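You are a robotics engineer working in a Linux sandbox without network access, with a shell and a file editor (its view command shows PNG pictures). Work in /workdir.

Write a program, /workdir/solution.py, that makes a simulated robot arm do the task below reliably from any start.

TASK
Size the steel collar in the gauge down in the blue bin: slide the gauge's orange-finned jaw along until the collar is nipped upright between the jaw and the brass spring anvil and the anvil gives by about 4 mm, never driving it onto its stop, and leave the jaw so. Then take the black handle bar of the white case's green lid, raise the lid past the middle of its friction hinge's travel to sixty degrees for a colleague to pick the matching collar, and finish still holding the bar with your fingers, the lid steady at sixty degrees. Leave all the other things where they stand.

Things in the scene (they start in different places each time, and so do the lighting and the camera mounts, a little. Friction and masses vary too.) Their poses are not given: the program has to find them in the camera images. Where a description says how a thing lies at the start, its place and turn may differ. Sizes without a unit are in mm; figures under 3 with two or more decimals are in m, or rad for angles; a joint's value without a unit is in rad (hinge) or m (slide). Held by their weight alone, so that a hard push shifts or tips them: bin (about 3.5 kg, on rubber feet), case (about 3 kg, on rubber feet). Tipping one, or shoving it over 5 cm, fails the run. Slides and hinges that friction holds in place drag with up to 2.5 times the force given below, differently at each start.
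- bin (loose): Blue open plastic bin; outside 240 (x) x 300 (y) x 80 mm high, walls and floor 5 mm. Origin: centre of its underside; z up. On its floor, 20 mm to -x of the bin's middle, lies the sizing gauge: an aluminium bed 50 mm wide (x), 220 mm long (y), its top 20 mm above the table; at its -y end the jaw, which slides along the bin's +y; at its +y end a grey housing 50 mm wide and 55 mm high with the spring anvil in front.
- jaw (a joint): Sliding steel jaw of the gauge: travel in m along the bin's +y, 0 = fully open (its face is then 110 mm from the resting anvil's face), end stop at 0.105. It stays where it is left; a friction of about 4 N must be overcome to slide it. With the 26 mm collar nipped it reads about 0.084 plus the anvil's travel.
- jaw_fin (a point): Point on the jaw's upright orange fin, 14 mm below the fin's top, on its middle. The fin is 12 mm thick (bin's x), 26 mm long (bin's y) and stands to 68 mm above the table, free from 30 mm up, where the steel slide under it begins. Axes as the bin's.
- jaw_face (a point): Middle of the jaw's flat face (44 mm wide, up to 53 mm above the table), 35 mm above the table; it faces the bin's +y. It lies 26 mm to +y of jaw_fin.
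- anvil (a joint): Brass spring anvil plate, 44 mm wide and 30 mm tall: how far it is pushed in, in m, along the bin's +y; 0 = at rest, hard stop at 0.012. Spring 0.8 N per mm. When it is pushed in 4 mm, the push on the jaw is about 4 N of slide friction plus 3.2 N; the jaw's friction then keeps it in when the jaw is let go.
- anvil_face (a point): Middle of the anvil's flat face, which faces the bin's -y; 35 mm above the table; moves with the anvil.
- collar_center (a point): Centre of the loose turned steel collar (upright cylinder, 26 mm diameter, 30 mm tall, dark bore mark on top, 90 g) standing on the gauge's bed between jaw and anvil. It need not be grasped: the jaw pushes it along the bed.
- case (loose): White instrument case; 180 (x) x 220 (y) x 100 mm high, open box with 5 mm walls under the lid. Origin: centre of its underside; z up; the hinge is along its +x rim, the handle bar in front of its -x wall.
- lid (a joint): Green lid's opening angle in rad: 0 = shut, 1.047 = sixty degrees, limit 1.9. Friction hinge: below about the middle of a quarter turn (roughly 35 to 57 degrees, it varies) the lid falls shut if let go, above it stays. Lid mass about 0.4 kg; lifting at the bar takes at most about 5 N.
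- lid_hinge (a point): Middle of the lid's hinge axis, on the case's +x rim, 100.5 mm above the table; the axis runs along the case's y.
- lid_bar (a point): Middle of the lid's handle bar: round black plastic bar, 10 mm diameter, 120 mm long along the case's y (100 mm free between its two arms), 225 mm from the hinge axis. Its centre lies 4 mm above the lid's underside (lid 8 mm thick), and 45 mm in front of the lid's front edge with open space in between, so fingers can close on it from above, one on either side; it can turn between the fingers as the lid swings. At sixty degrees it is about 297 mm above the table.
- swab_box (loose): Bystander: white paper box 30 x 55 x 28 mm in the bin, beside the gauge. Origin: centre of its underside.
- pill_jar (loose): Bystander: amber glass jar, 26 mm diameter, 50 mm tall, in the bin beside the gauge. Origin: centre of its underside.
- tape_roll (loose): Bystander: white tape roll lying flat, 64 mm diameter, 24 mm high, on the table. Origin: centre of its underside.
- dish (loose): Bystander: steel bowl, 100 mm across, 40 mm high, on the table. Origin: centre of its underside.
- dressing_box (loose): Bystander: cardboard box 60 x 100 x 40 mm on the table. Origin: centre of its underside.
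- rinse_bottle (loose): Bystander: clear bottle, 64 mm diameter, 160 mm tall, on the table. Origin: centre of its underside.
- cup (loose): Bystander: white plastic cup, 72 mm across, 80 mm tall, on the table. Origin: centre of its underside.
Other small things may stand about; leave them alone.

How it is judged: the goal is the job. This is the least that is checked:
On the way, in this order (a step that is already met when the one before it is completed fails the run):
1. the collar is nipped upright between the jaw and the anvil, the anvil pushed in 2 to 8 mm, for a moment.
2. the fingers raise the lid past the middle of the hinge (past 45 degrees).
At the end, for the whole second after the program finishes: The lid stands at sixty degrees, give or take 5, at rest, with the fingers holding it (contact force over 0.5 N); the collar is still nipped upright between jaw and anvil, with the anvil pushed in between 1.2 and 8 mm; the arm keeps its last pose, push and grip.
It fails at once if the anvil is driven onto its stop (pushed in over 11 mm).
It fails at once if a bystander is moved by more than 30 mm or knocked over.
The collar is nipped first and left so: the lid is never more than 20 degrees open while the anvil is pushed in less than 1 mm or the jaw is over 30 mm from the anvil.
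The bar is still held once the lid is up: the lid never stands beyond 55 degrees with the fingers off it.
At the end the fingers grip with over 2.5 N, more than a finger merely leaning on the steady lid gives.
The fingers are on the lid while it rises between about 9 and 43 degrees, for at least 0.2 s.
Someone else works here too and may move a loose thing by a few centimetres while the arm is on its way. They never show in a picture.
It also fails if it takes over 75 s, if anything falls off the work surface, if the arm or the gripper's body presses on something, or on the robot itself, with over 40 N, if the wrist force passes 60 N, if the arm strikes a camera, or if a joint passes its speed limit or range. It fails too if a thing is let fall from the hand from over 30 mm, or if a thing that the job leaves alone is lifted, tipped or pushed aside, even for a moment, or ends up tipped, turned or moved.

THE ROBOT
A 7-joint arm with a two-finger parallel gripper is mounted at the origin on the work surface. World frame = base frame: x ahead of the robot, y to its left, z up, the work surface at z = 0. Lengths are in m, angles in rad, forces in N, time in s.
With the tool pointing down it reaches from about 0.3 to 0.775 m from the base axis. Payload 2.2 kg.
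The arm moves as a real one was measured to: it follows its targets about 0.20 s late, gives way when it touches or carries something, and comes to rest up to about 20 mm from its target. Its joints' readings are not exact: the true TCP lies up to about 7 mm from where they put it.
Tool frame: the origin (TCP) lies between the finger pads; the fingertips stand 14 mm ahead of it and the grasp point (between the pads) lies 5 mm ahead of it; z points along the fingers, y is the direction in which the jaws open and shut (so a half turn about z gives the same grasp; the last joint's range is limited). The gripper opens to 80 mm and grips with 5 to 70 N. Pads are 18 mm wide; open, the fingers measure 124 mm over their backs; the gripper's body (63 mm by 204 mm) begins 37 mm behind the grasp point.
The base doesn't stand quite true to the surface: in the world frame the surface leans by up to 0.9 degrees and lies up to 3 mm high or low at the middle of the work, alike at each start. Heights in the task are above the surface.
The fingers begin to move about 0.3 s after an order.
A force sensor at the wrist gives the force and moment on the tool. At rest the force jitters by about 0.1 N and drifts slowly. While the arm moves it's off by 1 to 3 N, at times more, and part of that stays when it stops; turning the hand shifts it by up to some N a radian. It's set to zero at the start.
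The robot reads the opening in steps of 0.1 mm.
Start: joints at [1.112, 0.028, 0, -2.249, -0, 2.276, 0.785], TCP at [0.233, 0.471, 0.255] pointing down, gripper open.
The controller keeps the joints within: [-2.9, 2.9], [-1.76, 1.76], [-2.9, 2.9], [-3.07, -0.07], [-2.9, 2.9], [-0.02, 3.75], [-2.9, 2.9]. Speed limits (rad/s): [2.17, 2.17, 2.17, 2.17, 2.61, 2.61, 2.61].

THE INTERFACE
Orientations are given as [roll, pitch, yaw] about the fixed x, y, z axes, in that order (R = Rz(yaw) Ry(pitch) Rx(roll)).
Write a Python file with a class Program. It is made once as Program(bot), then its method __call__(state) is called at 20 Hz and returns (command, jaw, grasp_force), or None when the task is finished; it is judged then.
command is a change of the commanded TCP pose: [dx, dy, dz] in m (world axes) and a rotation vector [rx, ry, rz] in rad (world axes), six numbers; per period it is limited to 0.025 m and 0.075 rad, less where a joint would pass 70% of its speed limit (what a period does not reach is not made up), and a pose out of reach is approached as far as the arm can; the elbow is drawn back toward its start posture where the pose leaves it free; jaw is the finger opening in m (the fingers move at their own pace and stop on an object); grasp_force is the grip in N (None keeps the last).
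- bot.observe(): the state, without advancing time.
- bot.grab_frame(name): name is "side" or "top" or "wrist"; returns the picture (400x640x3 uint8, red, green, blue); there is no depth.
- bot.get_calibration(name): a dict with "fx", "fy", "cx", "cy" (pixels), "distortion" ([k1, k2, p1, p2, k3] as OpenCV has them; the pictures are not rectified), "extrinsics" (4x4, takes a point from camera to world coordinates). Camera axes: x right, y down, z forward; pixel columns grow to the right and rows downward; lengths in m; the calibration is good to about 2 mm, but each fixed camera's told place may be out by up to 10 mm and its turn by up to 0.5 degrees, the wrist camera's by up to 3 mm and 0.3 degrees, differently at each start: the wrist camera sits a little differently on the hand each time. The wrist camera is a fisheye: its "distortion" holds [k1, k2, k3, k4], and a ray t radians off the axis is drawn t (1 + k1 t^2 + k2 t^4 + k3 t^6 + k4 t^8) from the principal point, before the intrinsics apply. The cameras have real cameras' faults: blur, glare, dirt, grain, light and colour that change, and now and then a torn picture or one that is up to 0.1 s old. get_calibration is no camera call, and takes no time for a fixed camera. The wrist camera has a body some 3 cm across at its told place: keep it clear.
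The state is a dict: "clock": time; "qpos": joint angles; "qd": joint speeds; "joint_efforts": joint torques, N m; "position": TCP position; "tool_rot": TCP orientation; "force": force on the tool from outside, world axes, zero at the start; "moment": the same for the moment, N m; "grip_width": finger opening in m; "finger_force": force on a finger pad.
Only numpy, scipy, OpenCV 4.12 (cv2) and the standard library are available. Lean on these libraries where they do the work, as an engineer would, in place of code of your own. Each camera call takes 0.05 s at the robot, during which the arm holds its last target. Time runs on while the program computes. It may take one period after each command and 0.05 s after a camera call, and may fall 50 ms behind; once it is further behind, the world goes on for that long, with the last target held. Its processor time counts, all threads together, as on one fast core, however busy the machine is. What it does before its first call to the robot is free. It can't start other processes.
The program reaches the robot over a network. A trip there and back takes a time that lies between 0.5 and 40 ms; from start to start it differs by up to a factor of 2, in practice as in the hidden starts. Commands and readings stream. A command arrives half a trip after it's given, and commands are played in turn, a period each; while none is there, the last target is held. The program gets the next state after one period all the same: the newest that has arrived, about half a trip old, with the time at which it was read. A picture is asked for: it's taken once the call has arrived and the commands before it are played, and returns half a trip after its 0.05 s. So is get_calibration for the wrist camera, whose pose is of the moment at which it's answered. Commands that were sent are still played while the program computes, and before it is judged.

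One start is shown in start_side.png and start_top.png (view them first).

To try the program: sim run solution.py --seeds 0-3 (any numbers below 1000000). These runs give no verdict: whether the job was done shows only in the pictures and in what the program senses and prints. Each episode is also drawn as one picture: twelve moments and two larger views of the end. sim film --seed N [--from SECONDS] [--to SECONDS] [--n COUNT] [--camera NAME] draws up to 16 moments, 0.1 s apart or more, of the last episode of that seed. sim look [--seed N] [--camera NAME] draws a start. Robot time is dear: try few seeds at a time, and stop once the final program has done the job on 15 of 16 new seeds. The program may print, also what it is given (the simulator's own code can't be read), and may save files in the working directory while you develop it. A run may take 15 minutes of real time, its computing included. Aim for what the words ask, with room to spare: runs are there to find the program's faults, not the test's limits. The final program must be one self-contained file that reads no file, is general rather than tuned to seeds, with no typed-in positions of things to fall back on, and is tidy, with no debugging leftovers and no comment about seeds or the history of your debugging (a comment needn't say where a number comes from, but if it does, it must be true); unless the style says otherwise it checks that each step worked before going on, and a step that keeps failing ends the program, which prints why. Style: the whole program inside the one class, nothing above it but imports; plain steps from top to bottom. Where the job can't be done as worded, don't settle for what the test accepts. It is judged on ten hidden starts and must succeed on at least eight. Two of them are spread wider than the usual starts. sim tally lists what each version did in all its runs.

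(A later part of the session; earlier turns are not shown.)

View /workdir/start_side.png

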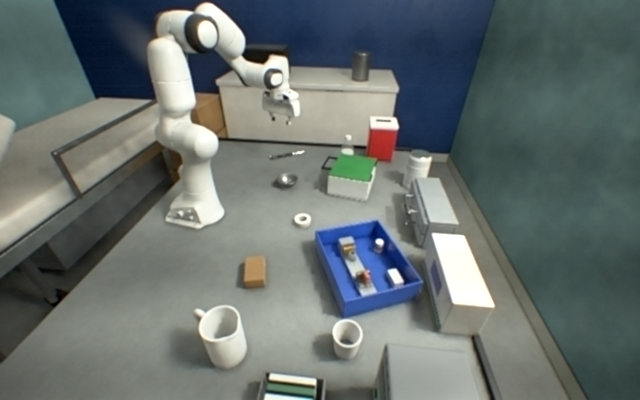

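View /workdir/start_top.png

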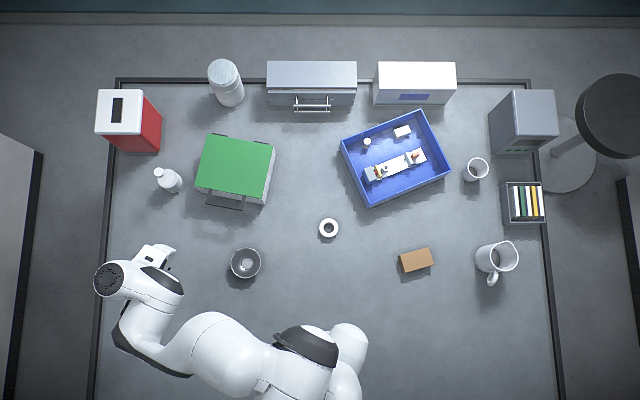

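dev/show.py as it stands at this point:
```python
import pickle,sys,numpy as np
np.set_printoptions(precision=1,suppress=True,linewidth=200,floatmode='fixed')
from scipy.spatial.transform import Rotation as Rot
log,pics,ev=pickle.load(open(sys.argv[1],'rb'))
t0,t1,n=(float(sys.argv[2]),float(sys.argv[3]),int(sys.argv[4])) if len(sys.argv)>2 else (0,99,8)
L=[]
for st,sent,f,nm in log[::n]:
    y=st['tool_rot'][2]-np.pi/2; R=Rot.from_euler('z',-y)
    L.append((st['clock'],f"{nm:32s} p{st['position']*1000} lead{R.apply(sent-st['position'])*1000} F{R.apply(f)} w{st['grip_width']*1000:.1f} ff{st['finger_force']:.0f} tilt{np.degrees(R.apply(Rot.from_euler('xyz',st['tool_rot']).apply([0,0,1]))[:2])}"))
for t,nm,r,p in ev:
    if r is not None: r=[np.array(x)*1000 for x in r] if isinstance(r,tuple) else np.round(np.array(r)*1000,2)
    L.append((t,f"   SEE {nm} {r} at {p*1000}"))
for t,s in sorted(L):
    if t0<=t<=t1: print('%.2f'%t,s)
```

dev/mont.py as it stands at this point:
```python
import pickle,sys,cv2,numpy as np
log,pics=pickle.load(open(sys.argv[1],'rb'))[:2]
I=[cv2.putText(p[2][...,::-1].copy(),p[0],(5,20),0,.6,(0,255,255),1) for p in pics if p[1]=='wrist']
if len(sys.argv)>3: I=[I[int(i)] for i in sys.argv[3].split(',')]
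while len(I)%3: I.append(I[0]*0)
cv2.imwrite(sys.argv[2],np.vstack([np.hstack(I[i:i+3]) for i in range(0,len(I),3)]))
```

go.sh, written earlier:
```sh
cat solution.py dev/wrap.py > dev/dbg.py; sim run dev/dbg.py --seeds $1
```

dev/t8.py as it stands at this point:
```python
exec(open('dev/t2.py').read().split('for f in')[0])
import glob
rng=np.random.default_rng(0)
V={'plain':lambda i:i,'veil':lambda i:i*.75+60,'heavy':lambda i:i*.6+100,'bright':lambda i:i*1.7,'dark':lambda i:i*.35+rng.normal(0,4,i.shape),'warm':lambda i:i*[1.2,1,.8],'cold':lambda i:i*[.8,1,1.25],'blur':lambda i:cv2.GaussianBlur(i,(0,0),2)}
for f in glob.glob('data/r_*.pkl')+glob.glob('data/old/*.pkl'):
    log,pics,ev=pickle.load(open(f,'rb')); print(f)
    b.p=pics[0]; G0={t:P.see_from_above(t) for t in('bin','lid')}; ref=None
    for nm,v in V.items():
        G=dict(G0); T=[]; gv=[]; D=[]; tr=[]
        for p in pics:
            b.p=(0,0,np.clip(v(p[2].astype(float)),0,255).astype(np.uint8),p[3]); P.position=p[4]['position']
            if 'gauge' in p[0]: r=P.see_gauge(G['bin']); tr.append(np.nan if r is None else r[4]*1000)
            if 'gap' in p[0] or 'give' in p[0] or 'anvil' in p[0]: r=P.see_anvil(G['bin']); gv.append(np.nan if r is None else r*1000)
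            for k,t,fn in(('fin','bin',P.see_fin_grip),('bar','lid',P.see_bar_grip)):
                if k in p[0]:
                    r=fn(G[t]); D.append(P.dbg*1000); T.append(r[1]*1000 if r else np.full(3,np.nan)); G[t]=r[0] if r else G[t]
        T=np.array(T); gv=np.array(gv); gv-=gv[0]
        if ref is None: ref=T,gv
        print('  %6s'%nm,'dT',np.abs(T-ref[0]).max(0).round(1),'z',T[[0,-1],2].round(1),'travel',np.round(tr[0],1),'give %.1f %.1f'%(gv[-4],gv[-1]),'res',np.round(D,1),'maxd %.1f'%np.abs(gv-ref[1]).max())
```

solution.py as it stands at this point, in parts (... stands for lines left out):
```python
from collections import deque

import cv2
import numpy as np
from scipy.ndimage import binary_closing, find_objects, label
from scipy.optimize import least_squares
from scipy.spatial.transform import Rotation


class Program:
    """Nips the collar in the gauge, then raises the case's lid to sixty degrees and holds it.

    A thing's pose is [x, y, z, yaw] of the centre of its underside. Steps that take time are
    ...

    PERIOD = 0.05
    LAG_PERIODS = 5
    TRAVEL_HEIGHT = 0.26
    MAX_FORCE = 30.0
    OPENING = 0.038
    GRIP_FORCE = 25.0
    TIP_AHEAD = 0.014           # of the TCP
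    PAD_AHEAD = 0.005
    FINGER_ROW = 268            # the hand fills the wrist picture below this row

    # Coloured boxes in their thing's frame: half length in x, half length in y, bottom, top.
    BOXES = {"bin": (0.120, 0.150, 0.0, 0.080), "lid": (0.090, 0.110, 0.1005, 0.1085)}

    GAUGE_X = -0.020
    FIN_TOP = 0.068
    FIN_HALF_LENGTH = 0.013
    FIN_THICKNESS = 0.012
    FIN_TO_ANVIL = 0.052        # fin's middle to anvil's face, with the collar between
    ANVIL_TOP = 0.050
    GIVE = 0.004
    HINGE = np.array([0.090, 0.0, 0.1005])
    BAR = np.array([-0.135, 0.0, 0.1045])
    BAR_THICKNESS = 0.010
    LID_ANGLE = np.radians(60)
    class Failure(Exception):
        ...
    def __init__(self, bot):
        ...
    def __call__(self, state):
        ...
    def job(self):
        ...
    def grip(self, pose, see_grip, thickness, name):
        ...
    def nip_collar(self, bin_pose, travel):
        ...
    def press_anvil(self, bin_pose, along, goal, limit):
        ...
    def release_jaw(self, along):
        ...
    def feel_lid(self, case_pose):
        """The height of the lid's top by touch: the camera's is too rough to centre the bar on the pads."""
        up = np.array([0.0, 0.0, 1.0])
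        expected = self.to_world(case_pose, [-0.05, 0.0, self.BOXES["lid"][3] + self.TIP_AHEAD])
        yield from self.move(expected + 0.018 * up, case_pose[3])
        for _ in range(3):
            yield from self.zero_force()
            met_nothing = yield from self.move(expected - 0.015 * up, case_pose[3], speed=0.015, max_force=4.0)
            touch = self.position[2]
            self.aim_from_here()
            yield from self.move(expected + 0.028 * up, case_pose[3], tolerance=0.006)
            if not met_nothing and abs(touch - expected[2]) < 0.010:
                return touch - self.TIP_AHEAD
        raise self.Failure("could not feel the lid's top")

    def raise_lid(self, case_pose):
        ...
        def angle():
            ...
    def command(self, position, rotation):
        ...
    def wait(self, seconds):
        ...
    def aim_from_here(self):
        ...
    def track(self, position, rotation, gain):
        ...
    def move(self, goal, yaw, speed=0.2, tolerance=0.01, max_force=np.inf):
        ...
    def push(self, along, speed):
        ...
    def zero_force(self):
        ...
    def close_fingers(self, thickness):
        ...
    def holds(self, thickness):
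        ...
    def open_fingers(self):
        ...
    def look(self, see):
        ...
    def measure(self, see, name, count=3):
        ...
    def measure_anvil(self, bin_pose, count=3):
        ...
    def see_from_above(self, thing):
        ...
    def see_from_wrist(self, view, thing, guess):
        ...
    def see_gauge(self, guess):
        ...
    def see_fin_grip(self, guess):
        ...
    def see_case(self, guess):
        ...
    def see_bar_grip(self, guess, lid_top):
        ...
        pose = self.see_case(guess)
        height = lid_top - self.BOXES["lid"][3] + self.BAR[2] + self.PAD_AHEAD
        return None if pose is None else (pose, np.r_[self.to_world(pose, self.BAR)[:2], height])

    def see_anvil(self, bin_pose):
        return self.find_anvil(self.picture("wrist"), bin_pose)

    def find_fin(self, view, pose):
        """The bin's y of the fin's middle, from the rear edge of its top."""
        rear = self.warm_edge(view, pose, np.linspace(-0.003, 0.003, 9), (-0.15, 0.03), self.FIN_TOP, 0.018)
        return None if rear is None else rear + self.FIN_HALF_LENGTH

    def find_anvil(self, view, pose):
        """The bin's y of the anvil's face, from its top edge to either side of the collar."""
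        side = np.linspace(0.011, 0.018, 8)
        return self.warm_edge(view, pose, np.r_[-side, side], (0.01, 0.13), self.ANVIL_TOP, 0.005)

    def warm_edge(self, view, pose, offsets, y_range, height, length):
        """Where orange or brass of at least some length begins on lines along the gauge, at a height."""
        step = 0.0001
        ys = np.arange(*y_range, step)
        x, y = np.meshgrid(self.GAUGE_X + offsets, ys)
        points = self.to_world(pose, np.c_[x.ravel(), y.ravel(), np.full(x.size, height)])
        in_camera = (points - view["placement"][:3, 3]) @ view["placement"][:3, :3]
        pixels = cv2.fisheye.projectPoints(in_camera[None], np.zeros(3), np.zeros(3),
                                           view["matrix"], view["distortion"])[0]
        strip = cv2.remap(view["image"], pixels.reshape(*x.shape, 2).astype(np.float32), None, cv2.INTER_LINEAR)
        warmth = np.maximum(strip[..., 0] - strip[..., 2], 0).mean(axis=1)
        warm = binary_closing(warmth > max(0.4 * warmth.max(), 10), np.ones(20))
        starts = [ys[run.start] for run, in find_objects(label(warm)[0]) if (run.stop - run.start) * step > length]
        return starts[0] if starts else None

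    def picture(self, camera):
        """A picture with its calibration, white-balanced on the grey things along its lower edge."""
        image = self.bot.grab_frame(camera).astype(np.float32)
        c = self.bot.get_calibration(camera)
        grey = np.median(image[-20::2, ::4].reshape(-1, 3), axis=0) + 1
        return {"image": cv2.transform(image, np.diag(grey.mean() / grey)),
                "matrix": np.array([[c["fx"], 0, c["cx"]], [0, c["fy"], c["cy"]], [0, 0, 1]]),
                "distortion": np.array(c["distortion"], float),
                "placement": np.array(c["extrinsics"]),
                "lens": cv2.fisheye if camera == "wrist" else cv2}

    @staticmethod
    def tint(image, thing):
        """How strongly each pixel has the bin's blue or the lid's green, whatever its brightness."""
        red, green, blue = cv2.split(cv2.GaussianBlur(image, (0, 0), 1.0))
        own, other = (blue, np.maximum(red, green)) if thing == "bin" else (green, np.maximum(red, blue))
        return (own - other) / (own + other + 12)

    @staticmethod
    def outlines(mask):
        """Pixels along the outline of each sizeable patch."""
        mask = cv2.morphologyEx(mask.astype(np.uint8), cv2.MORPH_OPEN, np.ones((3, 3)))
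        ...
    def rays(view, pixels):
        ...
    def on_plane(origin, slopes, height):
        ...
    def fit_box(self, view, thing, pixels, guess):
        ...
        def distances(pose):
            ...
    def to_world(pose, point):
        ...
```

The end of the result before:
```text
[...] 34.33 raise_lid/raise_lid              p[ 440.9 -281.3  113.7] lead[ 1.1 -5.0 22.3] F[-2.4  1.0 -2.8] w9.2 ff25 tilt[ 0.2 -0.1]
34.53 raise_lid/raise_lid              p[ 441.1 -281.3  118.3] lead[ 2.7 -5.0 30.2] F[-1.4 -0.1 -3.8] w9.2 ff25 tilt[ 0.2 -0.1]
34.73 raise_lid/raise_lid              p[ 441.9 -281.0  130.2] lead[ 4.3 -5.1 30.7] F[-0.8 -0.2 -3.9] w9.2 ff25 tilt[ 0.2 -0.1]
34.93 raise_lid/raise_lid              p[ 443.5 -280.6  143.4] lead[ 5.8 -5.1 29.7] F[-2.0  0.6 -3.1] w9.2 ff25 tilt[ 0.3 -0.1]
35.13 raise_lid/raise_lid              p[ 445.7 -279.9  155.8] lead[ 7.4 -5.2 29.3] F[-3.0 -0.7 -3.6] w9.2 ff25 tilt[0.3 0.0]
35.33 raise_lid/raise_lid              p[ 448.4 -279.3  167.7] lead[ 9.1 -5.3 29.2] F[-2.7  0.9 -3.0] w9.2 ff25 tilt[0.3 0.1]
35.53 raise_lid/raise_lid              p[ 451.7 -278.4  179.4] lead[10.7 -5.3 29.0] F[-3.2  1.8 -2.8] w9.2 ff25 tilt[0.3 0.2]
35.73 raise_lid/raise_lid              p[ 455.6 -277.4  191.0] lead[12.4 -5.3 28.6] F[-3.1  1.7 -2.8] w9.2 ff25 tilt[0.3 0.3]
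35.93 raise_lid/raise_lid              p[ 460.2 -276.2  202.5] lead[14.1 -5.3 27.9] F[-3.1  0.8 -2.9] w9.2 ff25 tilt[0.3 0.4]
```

```bash
cd /workdir; python3 - <<'E'
s=open('solution.py').read()
def rep(a,b):
    global s
    assert s.count(a)==1,a
    s=s.replace(a,b)
rep("expected + 0.018 * up","expected + 0.022 * up")
rep("expected - 0.015 * up","expected - 0.018 * up")
rep("yield from self.move(expected + 0.028 * up,","yield from self.move(self.position + 0.026 * up,")
rep("expected[2]) < 0.010","expected[2]) < 0.014")
rep("    TIP_AHEAD = 0.014           # of the TCP\n    PAD_AHEAD = 0.005\n","    TIP_AHEAD = 0.014           # fingertips ahead of the TCP\n    PAD_AHEAD = 0.005           # middle of the pads ahead of the TCP\n")
open('solution.py','w').write(s)
E
md5sum solution.py; sim run solution.py --seeds 120-127
```

```text
ff035d703fdd39d82431ab552a74c1cb  solution.py
seed 120: ran (12.88 s)
  peaks (forces smoothed over 0.04 s; joint_speed as a share of its limit): {'wrist_N': 0.79, 'joint_speed': 0.27}
  printed:
    Stopped at 11.6 s: could not find and grip the jaw's fin.
seed 121: ran (42.8 s)
  peaks (forces smoothed over 0.04 s; joint_speed as a share of its limit): {'wrist_N': 15.31, 'joint_speed': 0.4}; upsets: ['case was moved 15 mm at 25.5 s']
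  printed:
    Collar nipped, anvil in by 3.9 mm.
    Lid held at 60.1 degrees.
seed 122: ran (45.86 s)
  peaks (forces smoothed over 0.04 s; joint_speed as a share of its limit): {'wrist_N': 15.75, 'joint_speed': 0.38}; upsets: ['case was moved 25 mm at 25.1 s']
  printed:
    Collar nipped, anvil in by 3.8 mm.
    Lid held at 60.1 degrees.
seed 123: ran (43.32 s)
  peaks (forces smoothed over 0.04 s; joint_speed as a share of its limit): {'wrist_N': 14.31, 'joint_speed': 0.25}; upsets: ['case was moved 18 mm at 20.5 s']
  printed:
    Collar nipped, anvil in by 3.9 mm.
    Lid held at 59.9 degrees.
seed 124: ran (37.03 s)
  peaks (forces smoothed over 0.04 s; joint_speed as a share of its limit): {'wrist_N': 0.83, 'joint_speed': 0.31}
  printed:
    Stopped at 35.7 s: could not find and grip the jaw's fin.
seed 125: ran (41.56 s)
  peaks (forces smoothed over 0.04 s; joint_speed as a share of its limit): {'wrist_N': 14.49, 'joint_speed': 0.49}; upsets: ['case was moved 32 mm at 22.5 s']
  printed:
    Collar nipped, anvil in by 3.7 mm.
    Lid held at 60.1 degrees.
seed 126: ran (42.62 s)
  peaks (forces smoothed over 0.04 s; joint_speed as a share of its limit): {'wrist_N': 12.48, 'joint_speed': 0.35}; upsets: ['case was moved 18 mm at 25.3 s']
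  printed:
    Collar nipped, anvil in by 3.7 mm.
    Lid held at 60.0 degrees.
seed 127: ran (42.66 s)
  peaks (forces smoothed over 0.04 s; joint_speed as a share of its limit): {'wrist_N': 13.95, 'joint_speed': 0.42}
  printed:
    Collar nipped, anvil in by 3.8 mm.
    Lid held at 60.1 degrees.
seed 120 drawn, picture: /workdir/pics/film_27_120.png
seed 121 drawn, picture: /workdir/pics/film_27_121.png
seed 122 drawn, picture: /workdir/pics/film_27_122.png
seed 123 drawn, picture: /workdir/pics/film_27_123.png
seed 124 drawn, picture: /workdir/pics/film_27_124.png
seed 125 drawn, picture: /workdir/pics/film_27_125.png
seed 126 drawn, picture: /workdir/pics/film_27_126.png
seed 127 drawn, picture: /workdir/pics/film_27_127.png
8 run
```

```bash
cd /workdir; mv data/r_* data/old; sh dev/go.sh 120 | tail -12;  sh dev/go.sh 124 | tail -5; i=0; for f in data/r_*; do echo $f; python3 dev/show.py $f 0 20 1000 | cut -c1-170 | head -30; python3 dev/mont.py $f m$i.png 2,3,4,5,6,7; i=$((i+1)); done
```

View /workdir/m0.png

View /workdir/m1.png

```text
seed 120: ran (13.05 s)
  peaks (forces smoothed over 0.04 s; joint_speed as a share of its limit): {'wrist_N': 0.79, 'joint_speed': 0.27}
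  printed:
    Stopped at 11.6 s: could not find and grip the jaw's fin.
    /workdir/data/r_602_+131.pkl
seed 120 drawn, picture: /workdir/pics/film_28_120.png
1 run
      miss 34.5 34.5 see_fin_grip
    Stopped at 35.7 s: could not find and grip the jaw's fin.
    /workdir/data/r_618_-072.pkl
seed 124 drawn, picture: /workdir/pics/film_29_124.png
1 run
data/r_602_+131.pkl
0.00    SEE 0.0 see_from_above [ 541.1 -220.7    0.0 -155.7] at [231.5 468.6 251.4]
0.00    SEE 0.0 see_from_above [ 602.2  131.4    0.0 -275.4] at [231.5 468.6 251.4]
0.00 move                             p[231.5 468.6 251.4] lead[ 0.6 -0.2  0.0] F[0.0 0.0 0.0] w80.5 ff0 tilt[ 0.0 -0.4]
3.06    SEE 3.1 see_fin_grip [array([ 613.5,  136.0,   -2.5, -296.6]), array([577.7,  87.1,  61.5])] at [575.7 127.8 257.2]
3.06    SEE 3.1 see_gauge [ 613.6  136.5   -2.4 -296.9   66.5] at [575.7 127.8 257.2]
3.06    SEE 3.1 see_gauge [ 613.7  137.2   -2.6 -296.6   66.6] at [575.7 127.8 257.2]
3.06    SEE 3.1 see_gauge [ 613.8  136.4   -2.9 -295.3   66.7] at [575.7 127.8 257.2]
5.13    SEE 5.1 see_fin_grip [array([ 612.6,  136.3,   -2.3, -280.5]), array([581.9, 101.9,  61.7])] at [575.0  88.4 101.9]
6.09    SEE 6.1 see_fin_grip [array([ 612.4,  136.4,   -1.9, -272.9]), array([578.4,  89.2,  62.1])] at [579.5 101.6 106.2]
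7.00    SEE 7.0 see_fin_grip [array([ 612.1,  136.5,   -2.3, -277.2]), array([581.8, 103.0,  61.7])] at [580.8  90.0 104.5]
7.91    SEE 7.9 see_fin_grip [array([ 612.3,  136.5,   -2.1, -278.9]), array([577.9,  89.3,  61.9])] at [579.4 100.8 103.7]
8.82    SEE 8.8 see_fin_grip [array([ 612.3,  136.5,   -2.3, -279.3]), array([581.9, 103.0,  61.7])] at [581.4  89.8 103.7]
9.72    SEE 9.7 see_fin_grip [array([ 612.3,  136.5,   -2.0, -274.2]), array([578.2,  89.3,  62.0])] at [579.6 100.9 103.6]
10.68    SEE 10.7 see_fin_grip [array([ 612.2,  136.5,   -2.3, -276.2]), array([581.7, 102.2,  61.7])] at [581.3  91.0 103.6]
data/r_618_-072.pkl
0.00    SEE 0.0 see_from_above [583.8 298.9   0.0 471.2] at [231.5 468.6 251.4]
0.00    SEE 0.0 see_from_above [618.7 -72.1   0.0 -87.5] at [231.5 468.6 251.4]
0.00 move                             p[231.5 468.6 251.4] lead[ 0.4 -0.2  0.0] F[0.0 0.0 0.0] w80.5 ff0 tilt[ 0.0 -0.4]
3.91    SEE 3.9 see_fin_grip [array([607.0, -80.3,   1.1, -99.9]), array([ 580.5, -143.8,   65.1])] at [593.5 -77.0 257.0]
3.91    SEE 3.9 see_gauge [ 607.0  -80.0    1.0 -100.3   73.6] at [593.5 -77.0 257.0]
3.91    SEE 3.9 see_gauge [607.1 -79.9   1.1 -99.8  73.2] at [593.5 -77.0 257.0]
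3.91    SEE 3.9 see_gauge [607.3 -79.8   1.3 -99.4  73.9] at [593.5 -77.0 257.0]
6.33    SEE 6.3 see_fin_grip [array([605.3, -80.2,   0.3, -93.2]), array([ 579.5, -141.2,   64.3])] at [ 579.5 -142.1  105.3]
8.49    SEE 8.5 see_fin_grip None at [ 578.9 -141.3   65.1]
8.65    SEE 8.7 see_fin_grip None at [ 578.9 -141.3   65.1]
8.81    SEE 8.8 see_fin_grip None at [ 578.9 -141.3   65.1]
8.96    SEE 9.0 see_fin_grip None at [ 578.9 -141.2   65.0]
9.12    SEE 9.1 see_fin_grip None at [ 579.0 -141.2   65.0]
10.38    SEE 10.4 see_fin_grip [array([605.1, -80.2,   0.2, -96.5]), array([ 579.2, -140.7,   64.2])] at [ 585.5 -142.6  104.7]
12.73    SEE 12.7 see_fin_grip None at [ 579.0 -140.7   64.7]
12.89    SEE 12.9 see_fin_grip None at [ 579.1 -140.7   64.5]
13.04    SEE 13.0 see_fin_grip None at [ 579.2 -140.7   64.5]
13.20    SEE 13.2 see_fin_grip None at [ 579.2 -140.7   64.5]
13.36    SEE 13.4 see_fin_grip None at [ 579.2 -140.7   64.5]
14.62    SEE 14.6 see_fin_grip [array([605.3, -80.2,   0.2, -93.1]), array([ 579.6, -140.7,   64.2])] at [ 585.5 -142.0  104.7]
16.93    SEE 16.9 see_fin_grip None at [ 579.3 -140.6   64.8]
17.08    SEE 17.1 see_fin_grip None at [ 579.4 -140.7   64.6]
17.23    SEE 17.2 see_fin_grip None at [ 579.5 -140.6   64.6]
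17.39    SEE 17.4 see_fin_grip None at [ 579.5 -140.6   64.6]
17.55    SEE 17.6 see_fin_grip None at [ 579.5 -140.7   64.6]
18.81    SEE 18.8 see_fin_grip [array([605.3, -80.2,   0.2, -96.7]), array([ 579.3, -140.5,   64.2])] at [ 585.8 -141.9  104.7]
```

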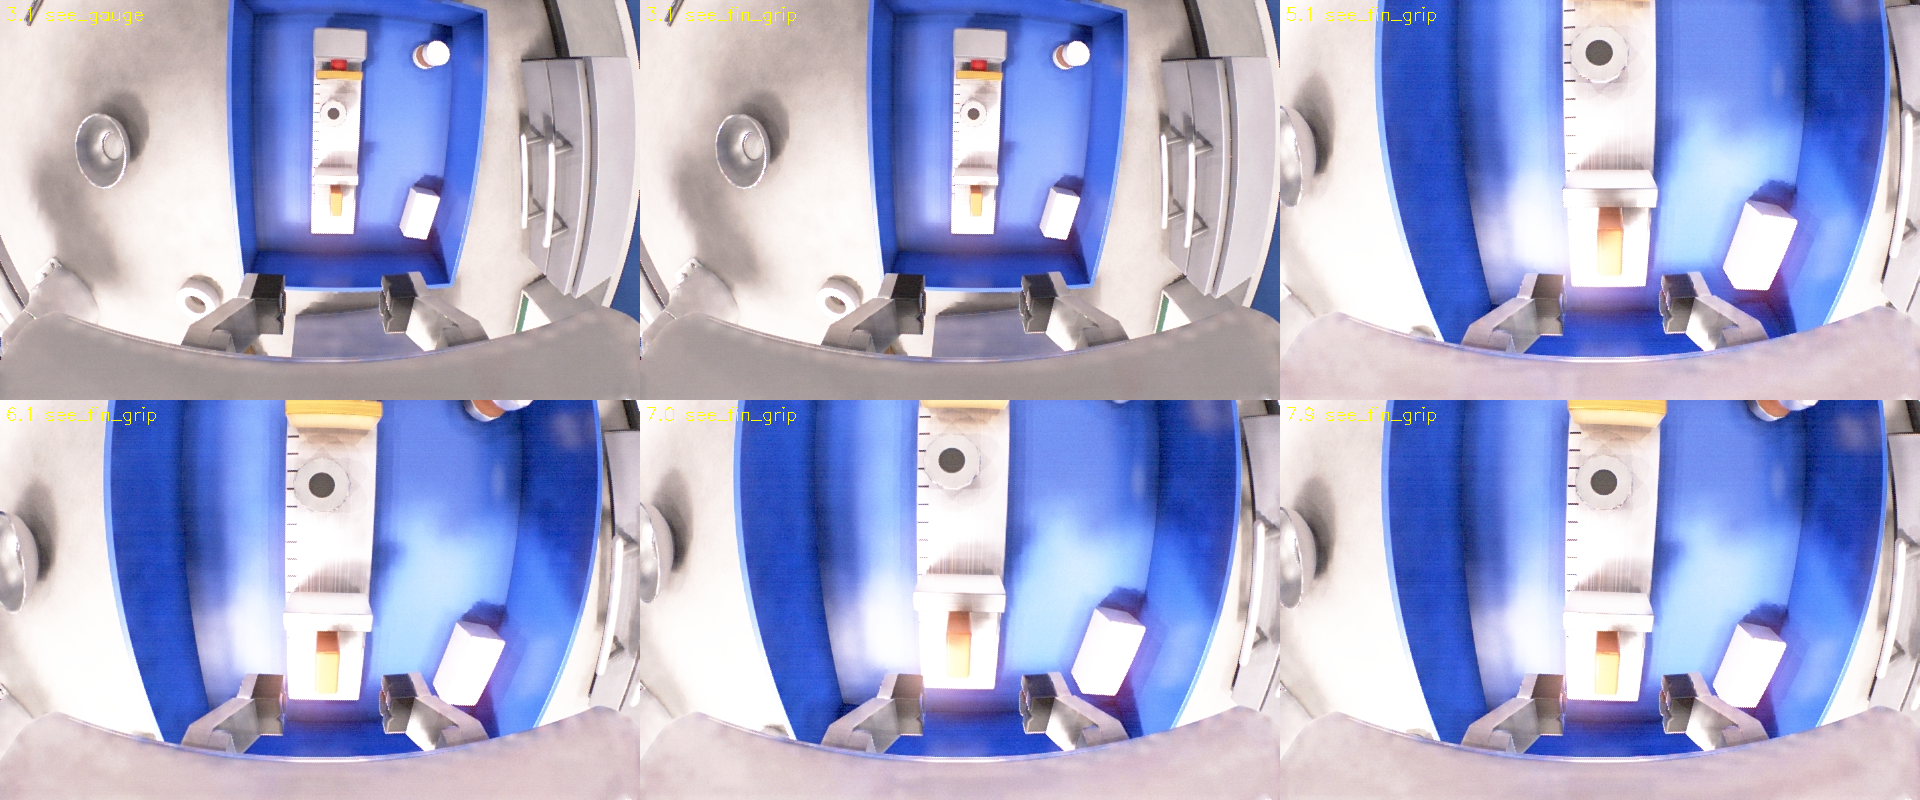

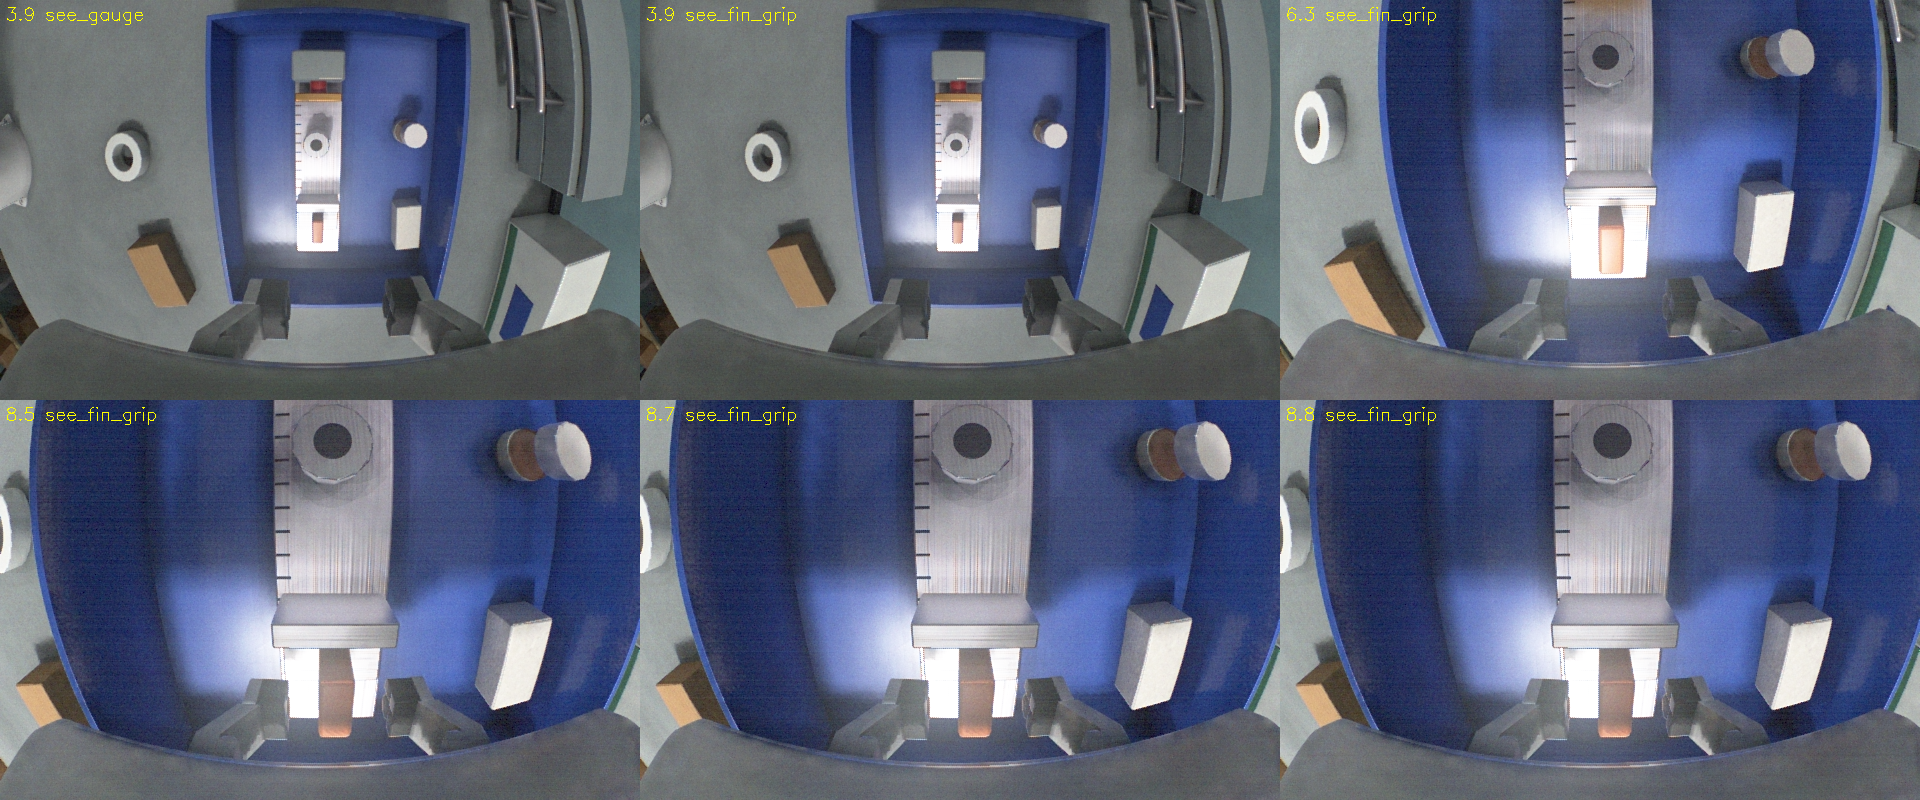

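```bash
cd /workdir; md5sum solution.py; ls data data/old; cat > dev/t9.py <<'E'
exec(open('dev/t2.py').read().split('for f in')[0])
import glob
np.set_printoptions(linewidth=250)
for f in sorted(glob.glob('data/r_*.pkl'))+['data/old/r_531_+304.pkl','data/old/r_519_-117.pkl']:
    log,pics,ev=pickle.load(open(f,'rb')); print(f)
    pose=[e[2][0] for e in ev if isinstance(e[2],tuple) and 'fin' in e[1]][1]
    for b.p in [p for p in pics if 'fin' in p[0]][:4]:
        v=P.picture('wrist'); ys=np.arange(-.11,-.01,.002)
        x,y=np.meshgrid(-.02+np.linspace(-.003,.003,9),ys)
        pts=P.to_world(pose,np.c_[x.ravel(),y.ravel(),np.full(x.size,.068)]); c=(pts-v['placement'][:3,3])@v['placement'][:3,:3]
        px=cv2.fisheye.projectPoints(c[None],np.zeros(3),np.zeros(3),v['matrix'],v['distortion'])[0]
        s=cv2.remap(v['image'],px.reshape(*x.shape,2).astype(np.float32),None,1).mean(1)
        print(b.p[0],'grey',np.median(b.p[2][-20:].reshape(-1,3),0)); print((s[:,0]-s[:,2]).astype(int))
E
python3 dev/t9.py
```

```text
ff035d703fdd39d82431ab552a74c1cb  solution.py
data:
old
p0.pkl
p1_218639398.pkl
p1_218639572.pkl
r_602_+131.pkl
r_618_-072.pkl
tops

data/old:
r_477_-110.pkl
r_500_+322.pkl
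r_510_+243.pkl
r_515_-172.pkl
r_519_-117.pkl
r_531_+304.pkl
r_537_+131.pkl
r_543_-108.pkl
r_549_-160.pkl
r_561_+222.pkl
r_591_+272.pkl
r_612_-090.pkl
r_667_-231.pkl
data/r_602_+131.pkl
3.1 see_fin_grip grey [163. 152. 152.]
[-53 -45 -45 -49 -53 -56 -56 -60 -63 -62 -56 -51 -17 -17 -17 -17 -17 -17 -17 -17 -17 -12  43  73  76  78  78  78  79  79  79  79  80  89 105  84  72  69  39  -4 -13 -15 -11   0   0   3  12  14  11   8]
5.1 see_fin_grip grey [220. 199. 207.]
[-147 -149 -149 -147 -138 -127 -115  -97  -82  -72  -54  -41  -46  -51  -52  -60  -66  -66  -53  -15  -15  -15   -4   23   23   21   21   22   23   26   31   34   45   53   73   66   61   61   55   42   23   14    5    5  -15  -14  -12   -8    7
    3]
6.1 see_fin_grip grey [219. 197. 202.]
[-137 -139 -139 -136 -135 -133 -129 -117 -100  -86  -76  -65  -47  -51  -52  -54  -64  -73  -62  -43  -21  -20   -3   26   30   28   28   27   26   27   28   30   33   39   64   63   57   57   58   55   35    4  -13  -19  -19  -17  -18  -16  -13
  -10]
7.0 see_fin_grip grey [223. 204. 209.]
[-151 -153 -156 -154 -147 -136 -121 -102  -81  -69  -53  -42  -47  -46  -47  -58  -66  -64  -56  -16  -16  -16  -12   14   19   19   19   18   18   20   25   33   44   55   71   66   53   56   56   49   35   20   13    7    5  -14  -14  -11   -3
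    7]
data/r_618_-072.pkl
3.9 see_fin_grip grey [72. 75. 72.]
[-23 -20 -19 -17 -16 -17 -16 -17 -19 -19 -19 -17   1  13   0   0   0   4  48  62  62  61  60  60  61  61  61  62  61  55  39  15   5   3   4  -4  -1   2   0  -1   0  -5  -5  -5  -7  -7  -3  -2  -4  -3]
6.3 see_fin_grip grey [ 99.  98. 102.]
[-34 -33 -31 -29 -28 -28 -26 -22 -19 -15 -15 -18 -18 -16 -17 -18 -13 -20   7  46  62  60  57  52  52  50  49  47  50  53  61  77  27  19  16  12   1  18   0  12  15   1   2   1   0   4  -1  -2  -1  -2]
8.5 see_fin_grip grey [ 96. 100. 105.]
[  1   3   4   5   3   1   1   2   4  27   0 -27 -29 -26 -22 -21 -20 -19  -2  97 100  76  53  40  37  41  43  48  48  50  49  47  50  34  31  29  24  21   6  15  14  17   1   8   8   9   7  14  16  16]
8.7 see_fin_grip grey [ 96. 100. 106.]
[  3   1   3   3   3   1   2   1   6  28   1 -27 -28 -24 -22 -19 -18 -18  -4 100 102  80  52  40  39  45  45  49  49  48  52  50  55  34  31  30  22  23   4  19  19  19   2   8  10  10   7  17  18  18]
data/old/r_531_+304.pkl
2.3 see_fin_grip grey [111. 109. 106.]
[-71 -60 -57 -59 -63 -68 -73 -80 -86 -90 -92 -86 -46  -7  -6  -8  -8  -8  -8   0  54 115 122 122 121 121 120 120 120 120 120 118 108  68  45  41  39  20  -8 -11 -15 -22 -16  -9  -9  -6  -5  -5  -1   3]
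4.3 see_fin_grip grey [129. 132. 139.]
[-92 -94 -93 -95 -96 -94 -86 -78 -70 -63 -51 -45 -55 -59 -67 -78 -85 -85 -78   7  13  72 121 116 107 103 101 100  99  96  93  88  88  85  76  54  44  37  36  15  12   8   6   3  10  10   9   7   7  12]
6.4 see_fin_grip grey [136. 136. 143.]
[ -1   0  -1  -1  -1  -2  -4  -4  -3  -2  -3  -5 -10 -13 -11  -1   8 -27 -54 -58 -59  -7  25  27  30  44  45  51  59  65  67  72  75  71  73  50  42  39  30  27  16  12   8   3  -6   2   4   4   4   2]
data/old/r_519_-117.pkl
4.3 see_fin_grip grey [152. 148. 150.]
[-78 -75 -70 -66 -66 -69 -71 -72 -73 -75 -77 -72 -36  38  83  89  89  88  88  88  87  87  88  88  87  84  81  75  71  64  53  27   0  -6  -8 -18 -21 -10  -8  -8  -9 -10 -10  -6  -8  -7  -7  -8  -9  -9]
7.4 see_fin_grip grey [150. 153. 158.]
[-75 -77 -80 -80 -82 -81 -81 -79 -71 -71 -77 -80 -84 -87 -87   0  92  94  94  95  95  94  96  96  96  96  99 103 107  90  84  72  22   4  -1  -5  -4  -6  -4  -4  -9  -2  -2  -2  -2  -2  -3  -2  -3  -3]
8.6 see_fin_grip grey [150. 154. 158.]
[-71 -73 -74 -77 -78 -78 -78 -78 -76 -69 -73 -77 -82 -84 -88   8  94  96  96  95  95  95  94  95  95  94  95  99 101  89  84  78  36   0   3   1   0  -8  -5  -5  -4  -4  -2  -3  -2  -2  -2  -2  -2  -1]
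10.5 see_fin_grip grey [139. 143. 150.]
[  0   0   0   0   0  -1   0  -5 -27 -48 -50 -56 -59 -62 -63  16  84  88  89  90  89  89  89  90  90  91  91  93  95  94  93  92  82  76  30   8   5   1  -5  -8  -5  -4  -4  -4   0   0   0   0   1   1]
```

```bash
cd /workdir; python3 - <<'E'
s=open('solution.py').read()
def between(a,b,new):
    global s
    i=s.index(a); j=s.index(b,i); s=s[:i]+new+s[j:]
def rep(a,b):
    global s
    assert s.count(a)==1,a
    s=s.replace(a,b)
rep("from scipy.ndimage import binary_closing, find_objects, label\n","from scipy.ndimage import gaussian_filter1d\n")
rep("from scipy.spatial","from scipy.signal import find_peaks\nfrom scipy.spatial")
rep("    FINGER_ROW =","    SCAN_STEP = 0.0001          # between samples along the gauge\n    FINGER_ROW =")
between("    def find_fin","    def picture",'''    def find_fin(self, view, pose):
        """The bin's y of the fin's middle, from the rear edge of its top.

        The fin is told by being warmer than what lies to either side of it, which holds in glare too.
        """
        ys = np.arange(-0.15, 0.03, self.SCAN_STEP)
        lines = np.add.outer([-0.011, 0.0, 0.011], np.linspace(-0.002, 0.002, 4))
        warmth = self.warmth(view, pose, lines.ravel(), ys, self.FIN_TOP)
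        left, middle, right = warmth.reshape(-1, 3, 4).mean(axis=2).T
        rear = self.first_rise(ys, np.clip(middle - np.maximum(left, right), 0, 60), 0.016)
        return None if rear is None else rear + self.FIN_HALF_LENGTH

    def find_anvil(self, view, pose):
        """The bin's y of the anvil's face, from its top edge to either side of the collar."""
        ys = np.arange(0.01, 0.13, self.SCAN_STEP)
        side = np.linspace(0.011, 0.018, 8)
        warmth = self.warmth(view, pose, np.r_[-side, side], ys, self.ANVIL_TOP)
        return self.first_rise(ys, np.maximum(warmth, 0).mean(axis=1), 0.005)

    def warmth(self, view, pose, offsets, ys, height):
        """Red minus blue, high on orange and brass, on lines along the gauge at a height."""
        x, y = np.meshgrid(self.GAUGE_X + offsets, ys)
        points = self.to_world(pose, np.c_[x.ravel(), y.ravel(), np.full(x.size, height)])
        in_camera = (points - view["placement"][:3, 3]) @ view["placement"][:3, :3]
        pixels = cv2.fisheye.projectPoints(in_camera[None], np.zeros(3), np.zeros(3),
                                           view["matrix"], view["distortion"])[0]
        strip = cv2.remap(view["image"], pixels.reshape(*x.shape, 2).astype(np.float32), None, cv2.INTER_LINEAR)
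        return strip[..., 0] - strip[..., 2]

    def first_rise(self, ys, signal, length):
        """Where the signal first steps up sharply and stays up for some length, or None."""
        slope = gaussian_filter1d(signal, 0.0004 / self.SCAN_STEP, order=1)
        for index in find_peaks(slope, height=0.3 * slope.max())[0]:
            offset = ys - ys[index]
            before = signal[(offset > -0.004) & (offset < -0.001)]
            after = signal[(offset > 0.0005) & (offset < length)]
            if len(before) and len(after):
                if np.percentile(after, 15) - np.median(before) > max(10, 0.2 * signal.max()):
                    return ys[index]
        return None

''')
open('solution.py','w').write(s)
E
cat > dev/t8.py <<'E'
exec(open('dev/t2.py').read().split('for f in')[0])
import glob,warnings; warnings.simplefilter('ignore')
rng=np.random.default_rng(0)
V={'plain':lambda i:i,'veil':lambda i:i*.75+60,'heavy':lambda i:i*.6+100,'bright':lambda i:i*1.3,'dark':lambda i:i*.35+rng.normal(0,4,i.shape),'warm':lambda i:i*[1.2,1,.8],'cold':lambda i:i*[.8,1,1.25],'blur':lambda i:cv2.GaussianBlur(i,(0,0),2)}
for f in sys.argv[1:]:
    log,pics,ev=pickle.load(open(f,'rb')); print(f)
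    b.p=pics[0]; G0={t:P.see_from_above(t) for t in('bin','lid')}; ref=None; out=[]
    for nm,v in V.items():
        G=G0['bin']; T=[]; gv=[]; tr=[]
        for p in pics:
            if not any(k in p[0] for k in('gauge','gap','give','anvil','fin')): continue
            b.p=(0,0,np.clip(v(p[2].astype(float)),0,255).astype(np.uint8),p[3]); P.position=p[4]['position']
            if 'gauge' in p[0]: r=P.see_gauge(G); tr.append(np.nan if r is None else r[4]*1000)
            elif 'fin' in p[0]:
                r=P.see_fin_grip(G); T.append(r[1]*1000 if r else np.full(3,np.nan)); G=r[0] if r else G
            else: r=P.see_anvil(G); gv.append(np.nan if r is None else r*1000)
        T=np.array(T); gv=np.array(gv or [0.]*4); gv-=gv[0]
        if ref is None:
            ref=T,gv,tr[0]; print('   fin y',T[:9,1].round(1),'travel',np.round(tr,1),'give %.1f %.1f'%(gv[-4],gv[-1]),'min step %.1f'%np.diff(gv).min())
        else: out.append('%s %.1f/%d %.1f %.1f'%(nm,np.nanmax(np.abs(T-ref[0])),np.isnan(T[:,0]).sum(),tr[0]-ref[2],np.abs(gv-ref[1]).max()))
    print('   ',' | '.join(out))
E
ls data/r_* data/old/* | xargs -P4 -n4 python3 dev/t8.py
```

```text
data/old/r_667_-231.pkl
   fin y [-302.7 -299.1 -299.2] travel [74.3 74.5 74.6] give 4.6 3.9 min step -0.7
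    veil 0.6/0 -0.3 0.1 | heavy 0.5/0 -0.2 0.1 | bright 0.4/0 0.1 0.1 | dark 0.8/0 0.2 0.3 | warm 0.3/0 0.1 0.2 | cold 0.5/0 -0.4 0.1 | blur 1.1/0 -1.1 0.2
data/r_602_+131.pkl
   fin y [86.3 87.5 87.5 87.9 87.9 88.  87.9 87.8] travel [68.1 67.8 67.5] give 0.0 0.0 min step 0.0
    veil 0.6/0 -0.4 0.0 | heavy 1.2/0 -0.5 0.0 | bright 17.0/3 -1.0 0.0 | dark 2.2/5 -0.2 0.0 | warm 0.2/0 0.3 0.0 | cold 16.8/2 -1.3 0.0 | blur 0.9/0 -0.1 0.0
data/r_618_-072.pkl
   fin y [-143.9 -141.2 -142.4 -142.4 -142.4 -142.3 -142.3 -140.6 -142.2] travel [74.2 73.6 74. ] give 0.0 0.0 min step 0.0
    veil 0.6/0 -0.1 0.0 | heavy 0.8/0 0.1 0.0 | bright 1.9/7 0.2 0.0 | dark 0.4/41 -0.2 0.0 | warm 0.2/0 0.6 0.0 | cold 1.5/42 -1.2 0.0 | blur 1.2/0 -0.6 0.0
data/old/r_549_-160.pkl
   fin y [-225.6 -222.3 -222. ] travel [60.7 61.  60.8] give 4.3 3.7 min step -0.6
    veil 1.2/0 -1.0 0.1 | heavy 1.4/0 -1.3 0.1 | bright 0.3/0 0.4 0.1 | dark 1.3/0 -0.8 0.2 | warm 0.1/0 0.0 0.1 | cold 0.4/0 0.0 0.0 | blur 0.4/0 -0.0 0.1
data/old/r_561_+222.pkl
   fin y [155.5 158.3 158.2] travel [73.1 72.9 72.7] give 4.0 3.4 min step -0.6
    veil 0.7/0 -0.8 0.1 | heavy 0.9/0 -1.0 0.1 | bright 0.4/0 0.3 0.1 | dark 1.6/0 1.4 0.3 | warm 0.2/0 0.0 0.1 | cold 0.5/0 0.0 0.1 | blur 0.6/0 -0.5 0.1
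data/old/r_591_+272.pkl
   fin y [228.3 229.4 228.7] travel [59.8 59.6 59.3] give 4.2 3.8 min step -0.4
    veil 0.5/0 -0.6 0.1 | heavy 0.7/0 -1.0 0.0 | bright 2.0/1 -0.7 0.2 | dark 1.0/0 -1.5 0.1 | warm 0.2/0 0.2 0.1 | cold 2.7/0 -1.1 0.3 | blur 0.6/0 -0.4 0.1
data/old/r_612_-090.pkl
   fin y [-158.2 -155.1 -154.4] travel [72.7 72.1 72.2] give 4.0 3.4 min step -0.6
    veil 0.3/0 -0.5 0.2 | heavy 0.6/0 -0.6 0.2 | bright 0.8/0 0.3 0.2 | dark 1.8/0 0.2 0.3 | warm 0.6/0 0.0 0.1 | cold 0.5/0 -0.1 0.1 | blur 1.7/0 -1.1 0.3
data/old/r_477_-110.pkl
   fin y [-155.6 -152.3 -152.7] travel [59.1 59.2 59.2] give 3.7 3.3 min step -0.5
    veil 0.9/0 -0.7 0.1 | heavy 0.6/0 -0.6 0.1 | bright 0.2/0 0.4 0.1 | dark 0.2/0 -0.4 0.2 | warm 0.0/0 0.1 0.1 | cold 0.0/0 -0.0 0.1 | blur 0.6/0 -0.4 0.1
data/old/r_500_+322.pkl
   fin y [261.3 262.7 262. ] travel [68.9 68.7 68.9] give 4.2 3.7 min step -0.5
    veil 0.7/0 -0.7 0.1 | heavy 0.9/0 -0.8 0.1 | bright 1.2/0 0.4 0.1 | dark 0.9/0 0.9 0.1 | warm 0.3/0 0.0 0.0 | cold 0.6/0 0.0 0.1 | blur 0.7/0 -0.7 0.1
data/old/r_510_+243.pkl
   fin y [178.7 180.7 180.5] travel [67.8 67.8 67.8] give 4.0 3.6 min step -0.4
    veil 0.6/0 -0.7 0.1 | heavy 1.2/0 -1.3 0.1 | bright 0.6/0 0.4 0.1 | dark 0.7/0 -2.0 0.1 | warm 0.0/0 -0.1 0.1 | cold 0.4/0 0.0 0.1 | blur 1.0/0 -0.3 0.1
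data/old/r_515_-172.pkl
   fin y [-241.7 -238.3 -238.3] travel [82.9 82.9 82.8] give 3.3 3.3 min step -0.3
    veil 1.5/0 -1.2 0.1 | heavy 1.4/0 -0.9 0.2 | bright 0.2/0 0.3 0.1 | dark 1.3/0 1.7 0.3 | warm 0.1/0 0.1 0.1 | cold 0.1/0 -0.0 0.1 | blur 0.5/0 -0.6 0.1
data/old/r_519_-117.pkl
   fin y [-220.7 -216.7 -216.7 -216.8] travel [85.5] give 2.4 1.9 min step -0.6
    veil 1.1/0 -0.9 0.2 | heavy 0.9/0 -0.7 0.1 | bright 0.5/0 0.4 0.1 | dark 0.7/0 0.3 0.1 | warm 0.3/0 0.0 0.1 | cold 0.1/0 0.0 0.1 | blur 0.9/0 -0.5 0.1
data/old/r_531_+304.pkl
   fin y [241.  242.6 242.5] travel [70.9 70.8 70.7] give 4.2 3.8 min step -0.4
    veil 0.8/0 -0.8 0.1 | heavy 1.4/0 -1.3 0.1 | bright 1.0/1 -0.6 0.2 | dark 1.0/0 -0.2 0.1 | warm 0.2/0 -0.4 0.2 | cold 0.8/1 -0.6 0.2 | blur 0.8/0 -0.3 0.1
data/old/r_537_+131.pkl
   fin y [54.9 58.  58.9] travel [82.3 82.1 82.1] give 4.1 3.7 min step -0.5
    veil 0.3/0 -0.5 0.1 | heavy 0.5/0 -0.9 0.1 | bright 0.3/0 -0.1 0.2 | dark 1.3/0 -1.6 0.3 | warm 0.1/0 0.0 0.3 | cold 0.2/0 -0.1 42.3 | blur 0.9/0 -0.8 0.1
data/old/r_543_-108.pkl
   fin y [-181.4 -178.3 -179. ] travel [63.4 63.1 63.1] give -48.6 3.8 min step -59.2
    veil 0.7/0 -0.5 59.3 | heavy 0.7/0 -0.4 59.2 | bright 0.2/0 0.0 59.3 | dark 0.2/1 0.9 59.3 | warm 0.3/0 -0.1 59.2 | cold 1.0/2 -1.1 59.2 | blur 0.3/0 -0.6 59.2
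```

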